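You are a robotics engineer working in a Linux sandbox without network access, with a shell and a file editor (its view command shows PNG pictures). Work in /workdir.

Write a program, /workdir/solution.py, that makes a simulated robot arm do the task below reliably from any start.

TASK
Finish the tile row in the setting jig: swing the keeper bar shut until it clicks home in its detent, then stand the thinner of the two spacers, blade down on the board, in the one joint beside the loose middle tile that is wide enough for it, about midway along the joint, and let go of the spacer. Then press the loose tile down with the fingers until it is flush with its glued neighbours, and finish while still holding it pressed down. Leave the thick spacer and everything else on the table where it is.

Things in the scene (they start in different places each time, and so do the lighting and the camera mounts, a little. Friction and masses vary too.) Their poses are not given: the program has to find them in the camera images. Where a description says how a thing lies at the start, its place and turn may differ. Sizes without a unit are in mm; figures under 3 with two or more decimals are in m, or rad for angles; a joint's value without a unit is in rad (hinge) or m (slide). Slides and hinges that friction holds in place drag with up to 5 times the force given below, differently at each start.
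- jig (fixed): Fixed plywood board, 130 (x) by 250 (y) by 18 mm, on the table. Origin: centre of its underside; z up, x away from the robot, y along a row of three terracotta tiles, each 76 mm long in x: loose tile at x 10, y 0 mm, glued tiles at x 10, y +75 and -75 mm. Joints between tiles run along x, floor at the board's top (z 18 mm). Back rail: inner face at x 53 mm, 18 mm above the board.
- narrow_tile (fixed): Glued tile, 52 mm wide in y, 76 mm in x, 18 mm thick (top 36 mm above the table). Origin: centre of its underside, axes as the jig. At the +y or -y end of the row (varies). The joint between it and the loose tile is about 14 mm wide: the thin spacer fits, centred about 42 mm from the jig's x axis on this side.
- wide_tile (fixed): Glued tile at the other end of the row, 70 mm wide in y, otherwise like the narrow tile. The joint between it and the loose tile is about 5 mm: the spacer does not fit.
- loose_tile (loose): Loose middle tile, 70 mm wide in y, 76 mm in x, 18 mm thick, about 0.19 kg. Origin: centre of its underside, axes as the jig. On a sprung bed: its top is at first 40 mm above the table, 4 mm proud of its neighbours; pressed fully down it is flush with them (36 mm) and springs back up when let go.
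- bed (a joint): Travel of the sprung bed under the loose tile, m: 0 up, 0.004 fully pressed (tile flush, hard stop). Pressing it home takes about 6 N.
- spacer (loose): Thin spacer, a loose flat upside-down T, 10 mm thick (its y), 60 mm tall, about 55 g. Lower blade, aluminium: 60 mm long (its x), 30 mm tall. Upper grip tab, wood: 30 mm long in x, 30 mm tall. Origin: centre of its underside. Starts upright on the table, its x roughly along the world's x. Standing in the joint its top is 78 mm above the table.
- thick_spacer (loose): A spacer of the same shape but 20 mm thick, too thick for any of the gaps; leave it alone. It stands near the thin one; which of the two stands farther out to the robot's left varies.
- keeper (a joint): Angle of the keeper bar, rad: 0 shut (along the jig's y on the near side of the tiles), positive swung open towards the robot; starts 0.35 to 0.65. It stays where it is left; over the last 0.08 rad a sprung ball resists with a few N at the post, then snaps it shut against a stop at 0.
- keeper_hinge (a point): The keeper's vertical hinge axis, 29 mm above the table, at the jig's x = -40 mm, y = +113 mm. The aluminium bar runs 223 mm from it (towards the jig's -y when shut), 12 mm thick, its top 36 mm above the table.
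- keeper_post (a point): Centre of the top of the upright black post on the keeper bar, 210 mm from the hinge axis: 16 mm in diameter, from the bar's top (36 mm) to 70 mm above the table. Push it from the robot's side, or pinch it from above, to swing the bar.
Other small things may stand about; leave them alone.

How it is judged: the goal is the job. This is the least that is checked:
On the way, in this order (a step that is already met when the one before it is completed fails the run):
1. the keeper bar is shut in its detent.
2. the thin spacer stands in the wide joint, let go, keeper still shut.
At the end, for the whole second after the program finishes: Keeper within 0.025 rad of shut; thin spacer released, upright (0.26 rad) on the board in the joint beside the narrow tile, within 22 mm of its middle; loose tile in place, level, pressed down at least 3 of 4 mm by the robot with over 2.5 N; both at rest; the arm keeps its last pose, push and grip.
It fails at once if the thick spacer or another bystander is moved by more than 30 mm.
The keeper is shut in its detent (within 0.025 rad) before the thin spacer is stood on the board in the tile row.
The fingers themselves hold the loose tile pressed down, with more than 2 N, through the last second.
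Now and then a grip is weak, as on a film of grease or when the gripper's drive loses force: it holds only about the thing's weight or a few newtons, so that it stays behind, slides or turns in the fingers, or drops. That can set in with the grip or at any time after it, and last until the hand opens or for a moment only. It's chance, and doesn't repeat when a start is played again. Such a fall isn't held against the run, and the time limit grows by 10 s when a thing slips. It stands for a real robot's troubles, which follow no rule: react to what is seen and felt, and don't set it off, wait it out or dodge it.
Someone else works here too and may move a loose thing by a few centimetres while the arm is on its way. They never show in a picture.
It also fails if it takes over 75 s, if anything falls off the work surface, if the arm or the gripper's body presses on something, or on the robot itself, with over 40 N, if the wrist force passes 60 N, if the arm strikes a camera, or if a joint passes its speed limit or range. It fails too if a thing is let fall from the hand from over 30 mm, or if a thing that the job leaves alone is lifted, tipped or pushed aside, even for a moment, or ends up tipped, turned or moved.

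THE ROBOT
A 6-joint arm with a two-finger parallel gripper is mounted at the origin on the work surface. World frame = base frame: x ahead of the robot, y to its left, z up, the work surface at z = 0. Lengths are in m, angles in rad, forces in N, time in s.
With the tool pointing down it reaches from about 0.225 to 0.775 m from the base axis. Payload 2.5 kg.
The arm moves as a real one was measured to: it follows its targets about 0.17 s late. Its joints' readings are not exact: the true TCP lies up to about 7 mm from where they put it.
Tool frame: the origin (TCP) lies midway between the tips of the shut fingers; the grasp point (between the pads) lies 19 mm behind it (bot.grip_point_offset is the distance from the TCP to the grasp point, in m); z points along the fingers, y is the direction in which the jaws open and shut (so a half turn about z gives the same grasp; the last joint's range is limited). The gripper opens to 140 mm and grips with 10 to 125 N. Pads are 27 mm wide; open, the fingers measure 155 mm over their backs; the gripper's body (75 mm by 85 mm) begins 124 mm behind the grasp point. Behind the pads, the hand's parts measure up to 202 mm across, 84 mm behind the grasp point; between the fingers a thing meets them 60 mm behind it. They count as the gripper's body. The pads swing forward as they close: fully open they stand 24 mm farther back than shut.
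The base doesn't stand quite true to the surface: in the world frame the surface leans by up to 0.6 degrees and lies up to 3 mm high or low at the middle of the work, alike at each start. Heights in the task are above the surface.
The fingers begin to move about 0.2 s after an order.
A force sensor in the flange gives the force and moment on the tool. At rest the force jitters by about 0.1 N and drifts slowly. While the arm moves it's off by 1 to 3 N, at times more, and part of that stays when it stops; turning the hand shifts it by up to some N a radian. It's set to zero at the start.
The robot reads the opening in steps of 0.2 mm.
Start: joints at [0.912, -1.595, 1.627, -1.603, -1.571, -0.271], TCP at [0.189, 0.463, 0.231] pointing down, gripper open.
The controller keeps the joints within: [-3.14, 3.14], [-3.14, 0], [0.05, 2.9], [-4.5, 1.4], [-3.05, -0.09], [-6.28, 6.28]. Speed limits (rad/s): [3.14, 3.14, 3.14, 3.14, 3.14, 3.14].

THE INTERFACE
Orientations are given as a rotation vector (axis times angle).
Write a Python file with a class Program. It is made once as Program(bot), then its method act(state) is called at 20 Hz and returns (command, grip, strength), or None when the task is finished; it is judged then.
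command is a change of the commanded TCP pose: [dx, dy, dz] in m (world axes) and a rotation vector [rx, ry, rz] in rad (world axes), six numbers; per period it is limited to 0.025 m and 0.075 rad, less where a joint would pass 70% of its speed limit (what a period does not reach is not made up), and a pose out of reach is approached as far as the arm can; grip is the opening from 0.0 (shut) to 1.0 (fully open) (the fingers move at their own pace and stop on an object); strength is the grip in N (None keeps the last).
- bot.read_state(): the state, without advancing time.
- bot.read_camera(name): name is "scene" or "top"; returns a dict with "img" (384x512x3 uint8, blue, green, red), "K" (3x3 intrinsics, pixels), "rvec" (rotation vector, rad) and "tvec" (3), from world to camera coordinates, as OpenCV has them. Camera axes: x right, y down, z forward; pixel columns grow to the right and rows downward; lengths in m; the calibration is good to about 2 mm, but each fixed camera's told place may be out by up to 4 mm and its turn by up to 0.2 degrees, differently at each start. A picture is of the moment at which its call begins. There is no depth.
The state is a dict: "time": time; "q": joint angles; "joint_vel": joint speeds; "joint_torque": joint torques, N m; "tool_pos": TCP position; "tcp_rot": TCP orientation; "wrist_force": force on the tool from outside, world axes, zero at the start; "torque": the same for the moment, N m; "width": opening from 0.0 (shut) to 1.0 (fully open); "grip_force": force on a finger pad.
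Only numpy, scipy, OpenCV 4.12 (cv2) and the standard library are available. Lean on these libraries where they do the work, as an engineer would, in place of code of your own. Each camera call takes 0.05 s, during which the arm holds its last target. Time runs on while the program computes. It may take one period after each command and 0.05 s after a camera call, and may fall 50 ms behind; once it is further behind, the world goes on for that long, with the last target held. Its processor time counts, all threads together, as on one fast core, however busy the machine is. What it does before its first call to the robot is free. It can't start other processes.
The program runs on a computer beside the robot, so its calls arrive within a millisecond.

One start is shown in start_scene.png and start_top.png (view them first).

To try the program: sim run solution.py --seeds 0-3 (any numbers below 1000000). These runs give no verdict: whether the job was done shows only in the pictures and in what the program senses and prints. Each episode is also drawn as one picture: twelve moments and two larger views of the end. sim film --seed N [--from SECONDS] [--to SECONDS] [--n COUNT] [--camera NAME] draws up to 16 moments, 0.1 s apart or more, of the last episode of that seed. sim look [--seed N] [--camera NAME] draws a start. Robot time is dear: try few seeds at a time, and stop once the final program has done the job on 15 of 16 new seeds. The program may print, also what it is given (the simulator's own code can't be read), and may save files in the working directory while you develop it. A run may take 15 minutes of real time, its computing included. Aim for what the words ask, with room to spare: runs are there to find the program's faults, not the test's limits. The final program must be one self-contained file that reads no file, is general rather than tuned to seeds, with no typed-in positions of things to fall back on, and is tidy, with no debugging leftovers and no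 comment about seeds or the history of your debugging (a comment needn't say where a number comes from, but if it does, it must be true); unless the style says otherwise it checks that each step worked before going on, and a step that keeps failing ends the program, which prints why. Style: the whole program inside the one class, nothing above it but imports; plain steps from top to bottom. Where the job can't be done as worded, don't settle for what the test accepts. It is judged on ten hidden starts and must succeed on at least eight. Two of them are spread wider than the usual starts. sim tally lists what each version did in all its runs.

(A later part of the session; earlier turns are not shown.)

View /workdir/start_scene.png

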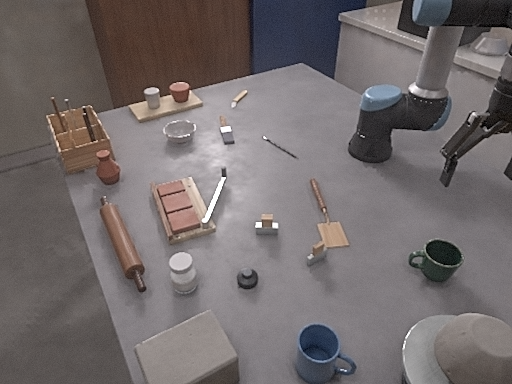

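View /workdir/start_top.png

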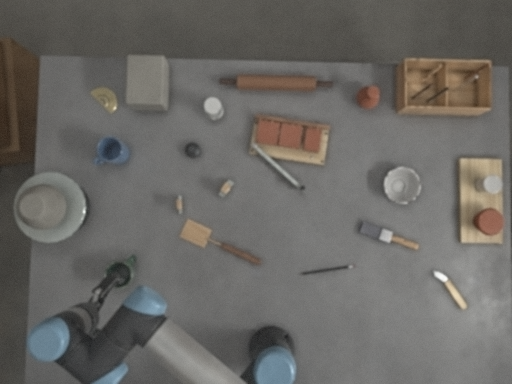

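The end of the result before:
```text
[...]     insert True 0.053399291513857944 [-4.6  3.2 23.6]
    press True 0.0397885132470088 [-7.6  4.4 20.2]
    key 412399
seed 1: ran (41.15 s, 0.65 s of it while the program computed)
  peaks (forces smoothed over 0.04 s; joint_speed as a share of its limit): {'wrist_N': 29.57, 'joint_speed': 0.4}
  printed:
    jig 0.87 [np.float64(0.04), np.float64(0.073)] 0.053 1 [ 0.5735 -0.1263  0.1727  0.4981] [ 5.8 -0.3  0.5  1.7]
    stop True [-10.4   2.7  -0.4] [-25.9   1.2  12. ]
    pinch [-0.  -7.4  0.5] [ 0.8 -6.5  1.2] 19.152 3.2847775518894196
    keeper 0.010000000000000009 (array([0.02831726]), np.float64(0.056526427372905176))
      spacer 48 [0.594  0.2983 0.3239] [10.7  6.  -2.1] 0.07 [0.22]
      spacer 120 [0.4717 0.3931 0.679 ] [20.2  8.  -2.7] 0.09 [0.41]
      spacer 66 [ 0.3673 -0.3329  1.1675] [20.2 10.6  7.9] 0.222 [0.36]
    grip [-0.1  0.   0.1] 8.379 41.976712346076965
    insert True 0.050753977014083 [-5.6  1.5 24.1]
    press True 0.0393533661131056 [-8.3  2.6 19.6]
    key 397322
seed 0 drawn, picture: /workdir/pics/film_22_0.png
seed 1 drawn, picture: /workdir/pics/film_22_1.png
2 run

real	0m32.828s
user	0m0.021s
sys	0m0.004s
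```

View /workdir/pics/film_22_1.png

```bash
cd /workdir; ls . data pics; cat > lg.py <<'E'
import pickle,sys,numpy as np
np.set_printoptions(suppress=True,linewidth=170,precision=1,floatmode='fixed')
L,P=pickle.load(open(f'data/log_{sys.argv[1]}.pk','rb'))
for a in sys.argv[2:]:
    tag,last,st=a.split(':');print(tag)
    for t,s,tg in [l for l in L if l[0]==tag][-int(last)::int(st)]:
        print('%.2f'%s['time'],s['tool_pos']*1000,(tg-s['tool_pos'])*1000,s['wrist_force'],'%.1f %.1f'%(s['width']*140,s['grip_force']))
E
python3 lg.py 397322 swing:40:5 click:80:2 pinch:70:3 grip:20:1 carry:200:10 insert:18:1 release:16:4 press:48:2
cat > sn.py <<'E'
import pickle,sys,numpy as np,cv2
L,P=pickle.load(open(f'data/log_{sys.argv[1]}.pk','rb'))
o=[]
for n,(c,s) in P.items():
    r=[]
    for k in ('scene','top'):
        v=c[k];u=cv2.projectPoints(s['tool_pos'][None],v['rvec'],v['tvec'],v['K'],None)[0].ravel()
        im=cv2.resize(cv2.getRectSubPix(v['img'],(96,96),tuple(u.round()+.5)),None,fx=4,fy=4,interpolation=cv2.INTER_CUBIC);cv2.putText(im,n,(5,20),0,.7,(0,255,0),2);r.append(im)
    o.append(np.vstack(r))
while len(o)%5:o.append(o[0]*0)
cv2.imwrite('a.png',np.vstack([np.hstack(o[i:i+5]) for i in range(0,len(o),5)]))
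E
python3 sn.py 397322
```

View /workdir/a.png

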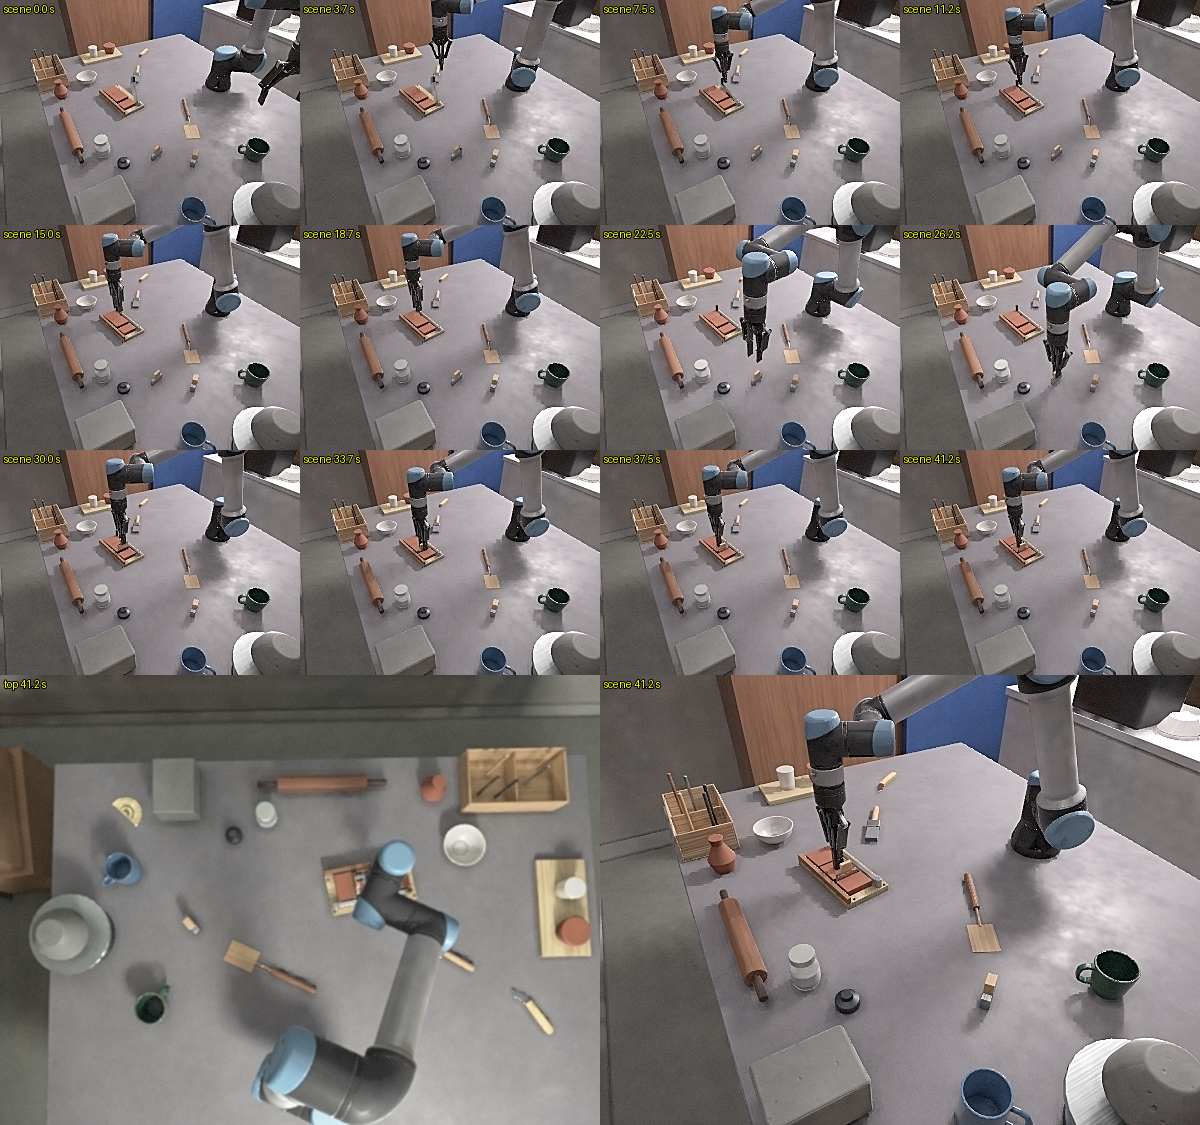

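```text
.:
a.png
b.png
c.png
cap.py
data
exp.py
exp.txt
head.txt
o.txt
pics
start_scene.png
start_top.png
tv.py
v.py
vis.py
vision.txt

data:
log_397322.pk
log_412399.pk
s0.pk
s1.pk
s10.pk
s11.pk
s12.pk
s13.pk
s14.pk
s15.pk
s16.pk
s17.pk
s18.pk
s19.pk
s2.pk
s3.pk
s4.pk
s5.pk
s6.pk
s7.pk
s8.pk
s9.pk

pics:
film_22_0.png
film_22_1.png
look_1.png
look_2.png
look_3.png
swing
5.12 [ 417.1 -209.7   50.0] [ 0.0 -0.0 -0.0] [0.4 0.1 0.5] 0.0 0.0
5.47 [ 420.1 -211.2   50.0] [ 8.5 -4.2  0.0] [-0.2  0.5 -0.1] 0.0 0.0
5.72 [ 430.7 -216.3   50.0] [ 9.6 -4.1 -0.0] [ 0.1  0.7 -0.1] 0.0 0.0
5.97 [ 442.4 -221.2   50.0] [10.0 -3.5 -0.0] [-0.8  0.5 -0.1] -0.0 0.1
6.22 [ 454.5 -225.3   50.0] [10.2 -2.9 -0.0] [0.2 1.2 0.3] -0.0 0.2
6.47 [ 466.8 -228.8   50.0] [10.3 -2.2 -0.0] [ 1.0  0.7 -0.2] -0.0 0.2
6.72 [ 479.2 -231.4   50.0] [10.4 -1.6 -0.0] [0.4 0.3 0.6] -0.0 0.2
6.97 [ 491.9 -233.4   50.0] [10.5 -1.0 -0.0] [0.1 1.3 0.3] -0.0 0.2
click
7.08 [ 497.0 -233.9   50.0] [ 8.6 -0.5 -0.0] [0.4 1.3 0.7] -0.0 0.2
7.17 [ 501.7 -234.3   50.1] [ 5.0  0.1 -0.1] [0.8 1.6 0.1] -0.0 0.2
7.28 [ 504.6 -234.4   50.0] [ 3.3  0.4 -0.0] [ 1.0  0.8 -0.2] -0.0 0.2
7.38 [ 506.3 -234.2   50.0] [2.7 0.4 0.0] [0.6 1.3 0.1] -0.0 0.2
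7.47 [ 507.7 -234.1   50.0] [2.6 0.5 0.0] [0.6 1.3 0.3] -0.0 0.2
7.58 [ 508.9 -233.9   50.0] [2.5 0.5 0.0] [0.7 1.2 0.1] -0.0 0.2
7.67 [ 510.1 -233.7   50.0] [2.5 0.5 0.0] [ 0.9  1.1 -0.0] -0.0 0.2
7.78 [ 511.3 -233.5   50.0] [ 2.5  0.5 -0.0] [1.0 1.3 0.3] -0.0 0.2
7.88 [ 512.5 -233.2   50.0] [ 2.5  0.5 -0.0] [ 1.0  1.2 -0.1] -0.0 0.2
7.97 [ 513.7 -233.0   50.0] [2.5 0.5 0.0] [1.2 1.1 0.0] -0.0 0.2
8.07 [ 514.9 -232.8   50.0] [2.5 0.5 0.0] [0.7 1.4 0.2] -0.0 0.2
8.18 [ 516.1 -232.6   50.0] [2.5 0.5 0.0] [0.8 1.5 0.3] -0.0 0.2
8.28 [ 517.3 -232.4   50.0] [ 2.5  0.5 -0.0] [ 0.3  1.2 -0.1] -0.0 0.2
8.38 [ 518.4 -232.2   50.0] [2.5 0.5 0.0] [0.5 1.2 0.3] -0.0 0.2
8.47 [ 519.6 -232.0   50.0] [2.5 0.5 0.0] [ 0.8  1.2 -0.2] -0.0 0.2
8.57 [ 520.8 -231.8   50.0] [2.5 0.5 0.0] [ 0.6  1.0 -0.1] -0.0 0.2
8.68 [ 522.0 -231.6   50.0] [2.5 0.5 0.0] [ 0.6  1.2 -0.0] -0.0 0.2
8.78 [ 523.2 -231.4   50.0] [ 2.5  0.5 -0.0] [ 0.6  1.3 -0.4] -0.0 0.2
8.88 [ 524.3 -231.2   50.0] [2.5 0.5 0.0] [0.6 1.2 0.2] -0.0 0.2
8.97 [ 525.5 -231.0   50.0] [ 2.5  0.5 -0.0] [-1.1  0.9  0.3] -0.0 0.9
9.07 [ 526.5 -230.9   50.0] [2.7 0.6 0.0] [-1.4  0.2  0.8] -0.0 1.2
9.18 [ 527.7 -230.8   50.0] [ 2.7  0.7 -0.0] [-0.9 -0.3  0.9] -0.0 1.2
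9.28 [ 528.9 -230.6   50.0] [ 2.7  0.8 -0.0] [-1.2 -0.3  0.5] -0.0 1.1
9.38 [ 530.1 -230.4   50.0] [ 2.7  0.7 -0.0] [-1.1 -0.9  0.6] -0.0 1.0
9.47 [ 531.3 -230.2   50.0] [ 2.6  0.7 -0.0] [-0.5 -0.1  0.4] -0.0 0.9
9.57 [ 532.5 -229.9   50.0] [ 2.6  0.7 -0.0] [-0.2  0.5  0.5] -0.0 0.8
9.68 [ 533.7 -229.7   50.0] [2.6 0.6 0.0] [0.3 0.8 0.1] -0.0 0.6
9.78 [ 534.9 -229.4   50.0] [2.5 0.6 0.0] [-0.1  0.9  0.4] -0.0 0.4
9.88 [ 536.1 -229.2   50.0] [2.5 0.5 0.0] [0.4 1.2 0.1] -0.0 0.3
9.97 [ 537.3 -228.9   50.0] [2.5 0.5 0.0] [ 0.6  1.4 -0.3] -0.0 0.2
10.07 [ 538.6 -228.7   50.0] [ 2.4  0.5 -0.0] [1.2 1.3 0.0] -0.0 0.0
10.18 [ 539.7 -228.4   50.0] [2.4 0.4 0.0] [1.2 1.6 0.2] -0.0 0.0
10.28 [ 540.9 -228.2   50.0] [2.4 0.4 0.0] [ 1.2  1.3 -0.3] -0.0 0.0
10.38 [ 541.6 -228.2   49.9] [3.0 0.6 0.1] [-6.1  1.3  3.1] -0.0 3.7
10.47 [ 542.1 -228.1   49.8] [3.7 0.7 0.2] [-12.9   1.2   6.2] -0.0 7.1
10.57 [ 542.6 -228.1   49.7] [3.2 0.7 0.3] [-19.8   1.2   9.5] -0.2 10.5
10.68 [ 542.8 -228.0   49.6] [2.9 0.6 0.4] [-23.8   1.3  11.5] -0.2 12.6
10.78 [ 542.9 -228.0   49.6] [2.8 0.6 0.4] [-25.1   1.3  11.9] -0.2 13.3
10.88 [ 543.0 -228.0   49.6] [2.8 0.6 0.4] [-25.5   1.6  12.2] -0.2 13.5
pinch
14.72 [ 553.7 -228.9   48.0] [ 0.0  0.0 -0.0] [-3.9 -0.3  0.1] 46.0 0.0
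14.88 [ 553.7 -228.9   48.0] [ 0.0  0.0 -0.0] [-3.7 -0.3  0.0] 46.0 0.0
15.03 [ 553.7 -228.9   48.0] [ 0.0 -0.0  0.0] [-3.8 -0.5  0.1] 43.9 0.0
15.18 [ 553.7 -228.9   48.0] [0.0 0.0 0.0] [-3.8 -0.2  0.3] 41.0 0.0
15.32 [ 553.7 -228.9   48.0] [ 0.0  0.0 -0.0] [-3.7 -0.4  0.2] 38.0 0.0
15.47 [ 553.7 -228.9   48.0] [-0.0  0.0 -0.0] [-3.9 -0.4  0.0] 35.1 0.0
15.62 [ 553.8 -229.7   48.2] [-0.1  0.6 -0.2] [-2.1 -6.2 -2.2] 32.1 2.9
15.78 [ 554.0 -230.8   48.4] [-0.1  1.1 -0.4] [ -0.3 -11.9  -4.2] 29.2 6.1
15.93 [ 554.0 -231.0   48.4] [-0.1  0.7 -0.4] [-1.7 -9.1 -2.6] 29.2 4.7
16.07 [ 554.0 -231.2   48.3] [-0.0  0.5 -0.3] [-2.6 -6.6 -0.9] 29.1 3.3
16.23 [ 554.1 -231.4   48.3] [-0.0  0.3 -0.3] [-3.7 -4.6  0.3] 29.1 2.2
16.38 [ 554.1 -231.5   48.2] [-0.0  0.3 -0.2] [-3.9 -3.4  1.3] 29.1 1.5
16.52 [ 554.1 -231.6   48.2] [-0.0  0.2 -0.2] [-4.2 -2.3  0.9] 29.1 1.0
16.68 [ 554.2 -231.9   48.3] [-0.1  0.4 -0.3] [-4.1 -3.9  0.5] 28.0 1.7
16.82 [ 554.4 -232.9   48.5] [-0.1  1.0 -0.5] [ -2.1 -10.0  -1.5] 25.3 4.8
16.98 [ 554.4 -233.4   48.5] [-0.1  0.8 -0.5] [-1.7 -9.9 -1.2] 24.3 4.9
17.12 [ 554.5 -233.6   48.4] [-0.1  0.6 -0.4] [-2.9 -6.9  0.6] 24.1 3.5
17.27 [ 554.5 -233.8   48.4] [-0.1  0.4 -0.4] [-3.8 -4.8  1.8] 24.1 2.4
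17.43 [ 554.5 -233.9   48.3] [-0.0  0.4 -0.3] [-4.0 -3.5  1.7] 24.1 1.7
17.57 [ 554.6 -234.0   48.3] [-0.0  0.3 -0.3] [-4.5 -2.6  2.2] 24.1 1.2
17.73 [ 554.6 -234.3   48.4] [-0.1  0.5 -0.4] [-3.8 -3.7  1.2] 23.1 2.0
17.88 [ 554.8 -235.3   48.5] [-0.2  1.0 -0.5] [ -1.8 -10.3  -1.1] 20.2 5.1
18.02 [ 554.9 -235.8   48.5] [-0.1  0.9 -0.5] [ -1.5 -10.1  -0.7] 19.2 5.1
18.18 [ 554.9 -236.0   48.5] [-0.1  0.6 -0.5] [-2.6 -7.7  0.6] 19.2 3.7
grip
24.90 [598.3 290.0  32.0] [0.0 0.0 0.0] [-3.3 -0.3 -0.1] 40.0 0.0
24.95 [598.3 290.0  32.0] [-0.0 -0.0 -0.0] [-3.2 -0.5  0.3] 40.0 0.0
25.00 [598.3 290.0  32.0] [0.0 0.0 0.0] [-3.0 -0.7  0.3] 40.0 0.0
25.05 [598.3 290.0  32.0] [ 0.0 -0.0  0.0] [-3.2 -0.5  0.2] 40.0 0.0
25.10 [598.3 290.0  32.0] [0.0 0.0 0.0] [-3.1 -0.5  0.1] 40.0 0.0
25.15 [598.3 290.0  32.0] [ 0.0 -0.0  0.0] [-3.2 -0.7  0.3] 30.1 0.0
25.20 [598.3 290.0  32.0] [ 0.0 -0.0  0.0] [-3.0 -0.5  0.2] 17.6 0.0
25.25 [598.3 290.0  32.0] [ 0.0  0.0 -0.0] [-2.6 -1.0 -0.2] 8.4 41.9
25.30 [598.3 290.0  32.0] [0.0 0.0 0.0] [-3.1 -0.4 -0.0] 8.4 42.0
25.35 [598.3 290.0  32.0] [0.0 0.0 0.0] [-3.1 -0.9 -0.1] 8.4 42.0
25.40 [598.3 290.0  32.0] [0.0 0.0 0.0] [-3.0 -0.5  0.1] 8.4 42.0
25.45 [598.3 290.0  32.0] [0.0 0.0 0.0] [-2.9 -0.6 -0.0] 8.4 42.0
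25.50 [598.3 290.0  32.0] [0.0 0.0 0.0] [-3.1 -0.7 -0.2] 8.4 42.0
25.55 [598.3 290.0  31.9] [0.0 0.0 0.1] [-3.1 -0.5 -0.4] 8.4 42.0
25.60 [598.3 290.0  32.0] [0.0 0.0 0.0] [-3.0 -0.2  0.2] 8.4 42.0
25.65 [598.3 290.0  32.0] [0.0 0.0 0.0] [-2.9 -0.4 -0.1] 8.4 42.0
25.70 [598.3 290.0  32.0] [0.0 0.0 0.0] [-3.0 -0.5 -0.0] 8.4 42.0
25.75 [598.3 290.0  32.0] [0.0 0.0 0.0] [-3.0 -0.3 -0.1] 8.4 42.0
25.80 [598.3 290.0  32.0] [0.0 0.0 0.0] [-3.0 -0.4 -0.0] 8.4 42.0
25.85 [598.3 290.0  31.9] [0.0 0.0 0.1] [-2.7 -0.2 -0.2] 8.4 42.0
carry
25.90 [598.3 290.0  32.0] [0.0 0.0 1.8] [-3.1 -0.4  0.2] 8.4 42.0
26.50 [598.8 290.1  95.0] [-0.5 -0.1 38.3] [-2.9 -0.4 -1.3] 8.4 42.0
27.10 [598.3 289.8 134.9] [-0.3 -6.7  0.1] [-3.1 -0.5 -1.1] 8.4 42.0
27.60 [595.8 230.6 135.0] [ -2.9 -56.1   0.0] [-2.6  0.5 -0.6] 8.4 42.0
28.10 [589.0  76.1 135.0] [ -4.0 -66.6  -0.0] [-2.8  0.2 -0.1] 8.4 42.0
28.60 [582.0 -60.5 134.9] [ -1.6 -27.0   0.1] [-3.5 -1.7 -0.4] 8.4 42.0
29.10 [580.6 -90.5 113.5] [ -0.3  -0.1 -27.0] [-3.6 -0.4 -0.8] 8.4 42.0
29.70 [580.2 -90.6  85.0] [ 0.0 -0.0  0.0] [-3.7 -0.3 -0.5] 8.4 42.0
insert
32.25 [580.2 -90.6  56.8] [ 0.1 -0.0 -2.4] [-4.1 -0.6 -0.2] 8.4 42.0
32.30 [580.2 -90.6  56.2] [ 0.0 -0.0 -2.4] [-4.0 -0.6 -0.3] 8.4 42.0
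32.35 [580.2 -90.6  55.6] [ 0.0 -0.0 -2.4] [-4.0 -0.3 -0.0] 8.4 42.0
32.40 [580.2 -90.6  55.0] [ 0.0 -0.0 -2.4] [-3.8 -0.5 -0.4] 8.4 42.0
32.45 [580.2 -90.6  54.4] [ 0.0 -0.0 -2.4] [-4.0 -0.3 -0.3] 8.4 42.0
32.50 [580.3 -90.6  53.8] [ 0.0 -0.0 -2.4] [-3.9 -0.4 -0.4] 8.4 42.0
32.55 [580.2 -90.6  53.2] [ 0.0 -0.0 -2.4] [-4.1 -0.5 -0.2] 8.4 42.0
32.60 [580.2 -90.6  52.6] [ 0.1 -0.0 -2.4] [-3.9 -0.7 -0.6] 8.4 42.0
32.65 [580.2 -90.6  52.0] [ 0.0 -0.0 -2.4] [-3.7 -0.6 -0.4] 8.4 42.0
32.70 [580.2 -90.6  51.4] [ 0.0 -0.0 -2.4] [-4.0 -0.4  0.1] 8.4 42.0
32.75 [580.4 -90.6  50.9] [-0.1  0.0 -1.9] [-6.8  0.4  9.6] 8.4 43.0
32.80 [580.6 -90.7  50.9] [-0.3  0.1 -1.9] [-7.5  1.0 15.8] 8.4 43.7
32.85 [580.8 -90.8  50.8] [-0.5  0.2 -1.8] [-8.3  0.9 19.6] 8.4 44.2
32.90 [580.9 -90.9  50.8] [-0.7  0.3 -1.8] [-8.6  1.4 21.4] 8.4 44.4
32.95 [581.0 -90.9  50.8] [-0.7  0.3 -1.8] [-9.2  1.3 22.7] 8.4 44.5
33.00 [581.1 -90.9  50.8] [-0.8  0.3 -1.8] [-9.1  1.2 23.2] 8.4 44.5
33.05 [581.1 -90.9  50.8] [-0.8  0.3 -1.8] [-8.9  1.1 23.5] 8.4 44.6
33.10 [581.1 -90.9  50.8] [-0.8  0.4 -1.8] [-9.3  1.5 23.4] 8.4 44.6
release
35.30 [ 587.6 -132.0  118.6] [ -0.1   0.0 -21.4] [-3.8 -0.1  1.1] 0.0 0.0
35.50 [ 587.9 -132.1   95.9] [ -0.4   0.2 -35.6] [-3.1 -1.5  1.1] 0.0 0.0
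35.70 [ 587.5 -131.9   63.9] [ 0.1 -0.0 -9.9] [-3.6 -0.9  0.0] 0.0 0.0
35.90 [ 587.4 -131.9   54.9] [ 0.1 -0.0 -0.9] [-3.8 -0.2  0.3] 0.0 0.0
press
37.40 [ 587.5 -132.0   47.1] [ 0.0  0.0 -1.2] [-3.4 -0.4  0.3] 0.0 0.0
37.50 [ 587.5 -132.0   46.5] [ 0.0 -0.0 -1.2] [-3.6 -0.2  0.3] 0.0 0.0
37.60 [ 587.5 -132.0   45.9] [ 0.0  0.0 -1.2] [-3.5 -0.4  0.3] 0.0 0.0
37.70 [ 587.5 -132.0   45.3] [ 0.0 -0.0 -1.2] [-3.8 -0.5  0.3] 0.0 0.0
37.80 [ 587.5 -132.0   44.7] [ 0.0 -0.0 -1.2] [-3.6 -0.2  0.4] 0.0 0.0
37.90 [ 587.5 -132.0   44.1] [ 0.0 -0.0 -1.2] [-3.9 -0.2  0.2] 0.0 0.0
38.00 [ 587.5 -132.0   43.6] [-0.0  0.0 -1.3] [-4.0 -0.1  1.9] -0.0 0.7
38.10 [ 587.5 -132.0   43.1] [-0.0  0.0 -1.4] [-4.3 -0.2  2.2] -0.0 1.0
38.20 [ 587.6 -132.0   42.5] [-0.0  0.0 -1.4] [-4.2 -0.1  2.6] -0.0 1.2
38.30 [ 587.6 -132.0   41.9] [-0.1  0.0 -1.4] [-4.7 -0.1  3.3] -0.0 1.5
38.40 [ 587.6 -132.0   41.4] [-0.1  0.1 -1.5] [-4.7 -0.6  3.7] -0.0 1.8
38.50 [ 587.6 -132.0   40.8] [-0.1  0.1 -1.5] [-5.1 -0.4  4.4] -0.0 2.0
38.60 [ 587.6 -132.0   40.2] [-0.1  0.1 -1.5] [-5.4  0.2  5.0] -0.0 2.3
38.70 [ 587.6 -132.0   39.7] [-0.1  0.1 -1.6] [-5.6  0.1  5.8] -0.0 2.6
38.80 [ 587.6 -132.1   39.4] [-0.1  0.1 -1.3] [-9.8  1.5 15.8] -0.0 7.6
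38.90 [ 587.7 -132.1   39.4] [-0.2  0.2 -1.3] [-12.2   2.2  19.0] -0.0 9.5
39.00 [ 587.7 -132.1   39.4] [-0.2  0.2 -1.3] [-12.3   2.7  20.6] -0.0 10.0
39.10 [ 587.7 -132.1   39.4] [-0.2  0.1 -1.3] [-11.6   2.4  20.2] -0.0 9.6
39.20 [ 587.8 -132.1   39.4] [-0.2  0.2 -1.3] [-12.3   2.2  20.0] -0.0 9.8
39.30 [ 587.7 -132.1   39.4] [-0.2  0.2 -1.3] [-12.1   2.4  20.4] -0.0 9.8
39.40 [ 587.8 -132.1   39.4] [-0.2  0.2 -1.3] [-11.9   2.4  20.2] -0.0 9.8
39.50 [ 587.8 -132.1   39.4] [-0.2  0.2 -1.3] [-12.3   2.1  20.0] -0.0 9.8
39.60 [ 587.7 -132.1   39.3] [-0.2  0.2 -1.2] [-12.1   1.9  20.2] -0.0 9.8
39.70 [ 587.8 -132.1   39.4] [-0.2  0.2 -1.3] [-11.7   2.6  20.1] -0.0 9.8
```

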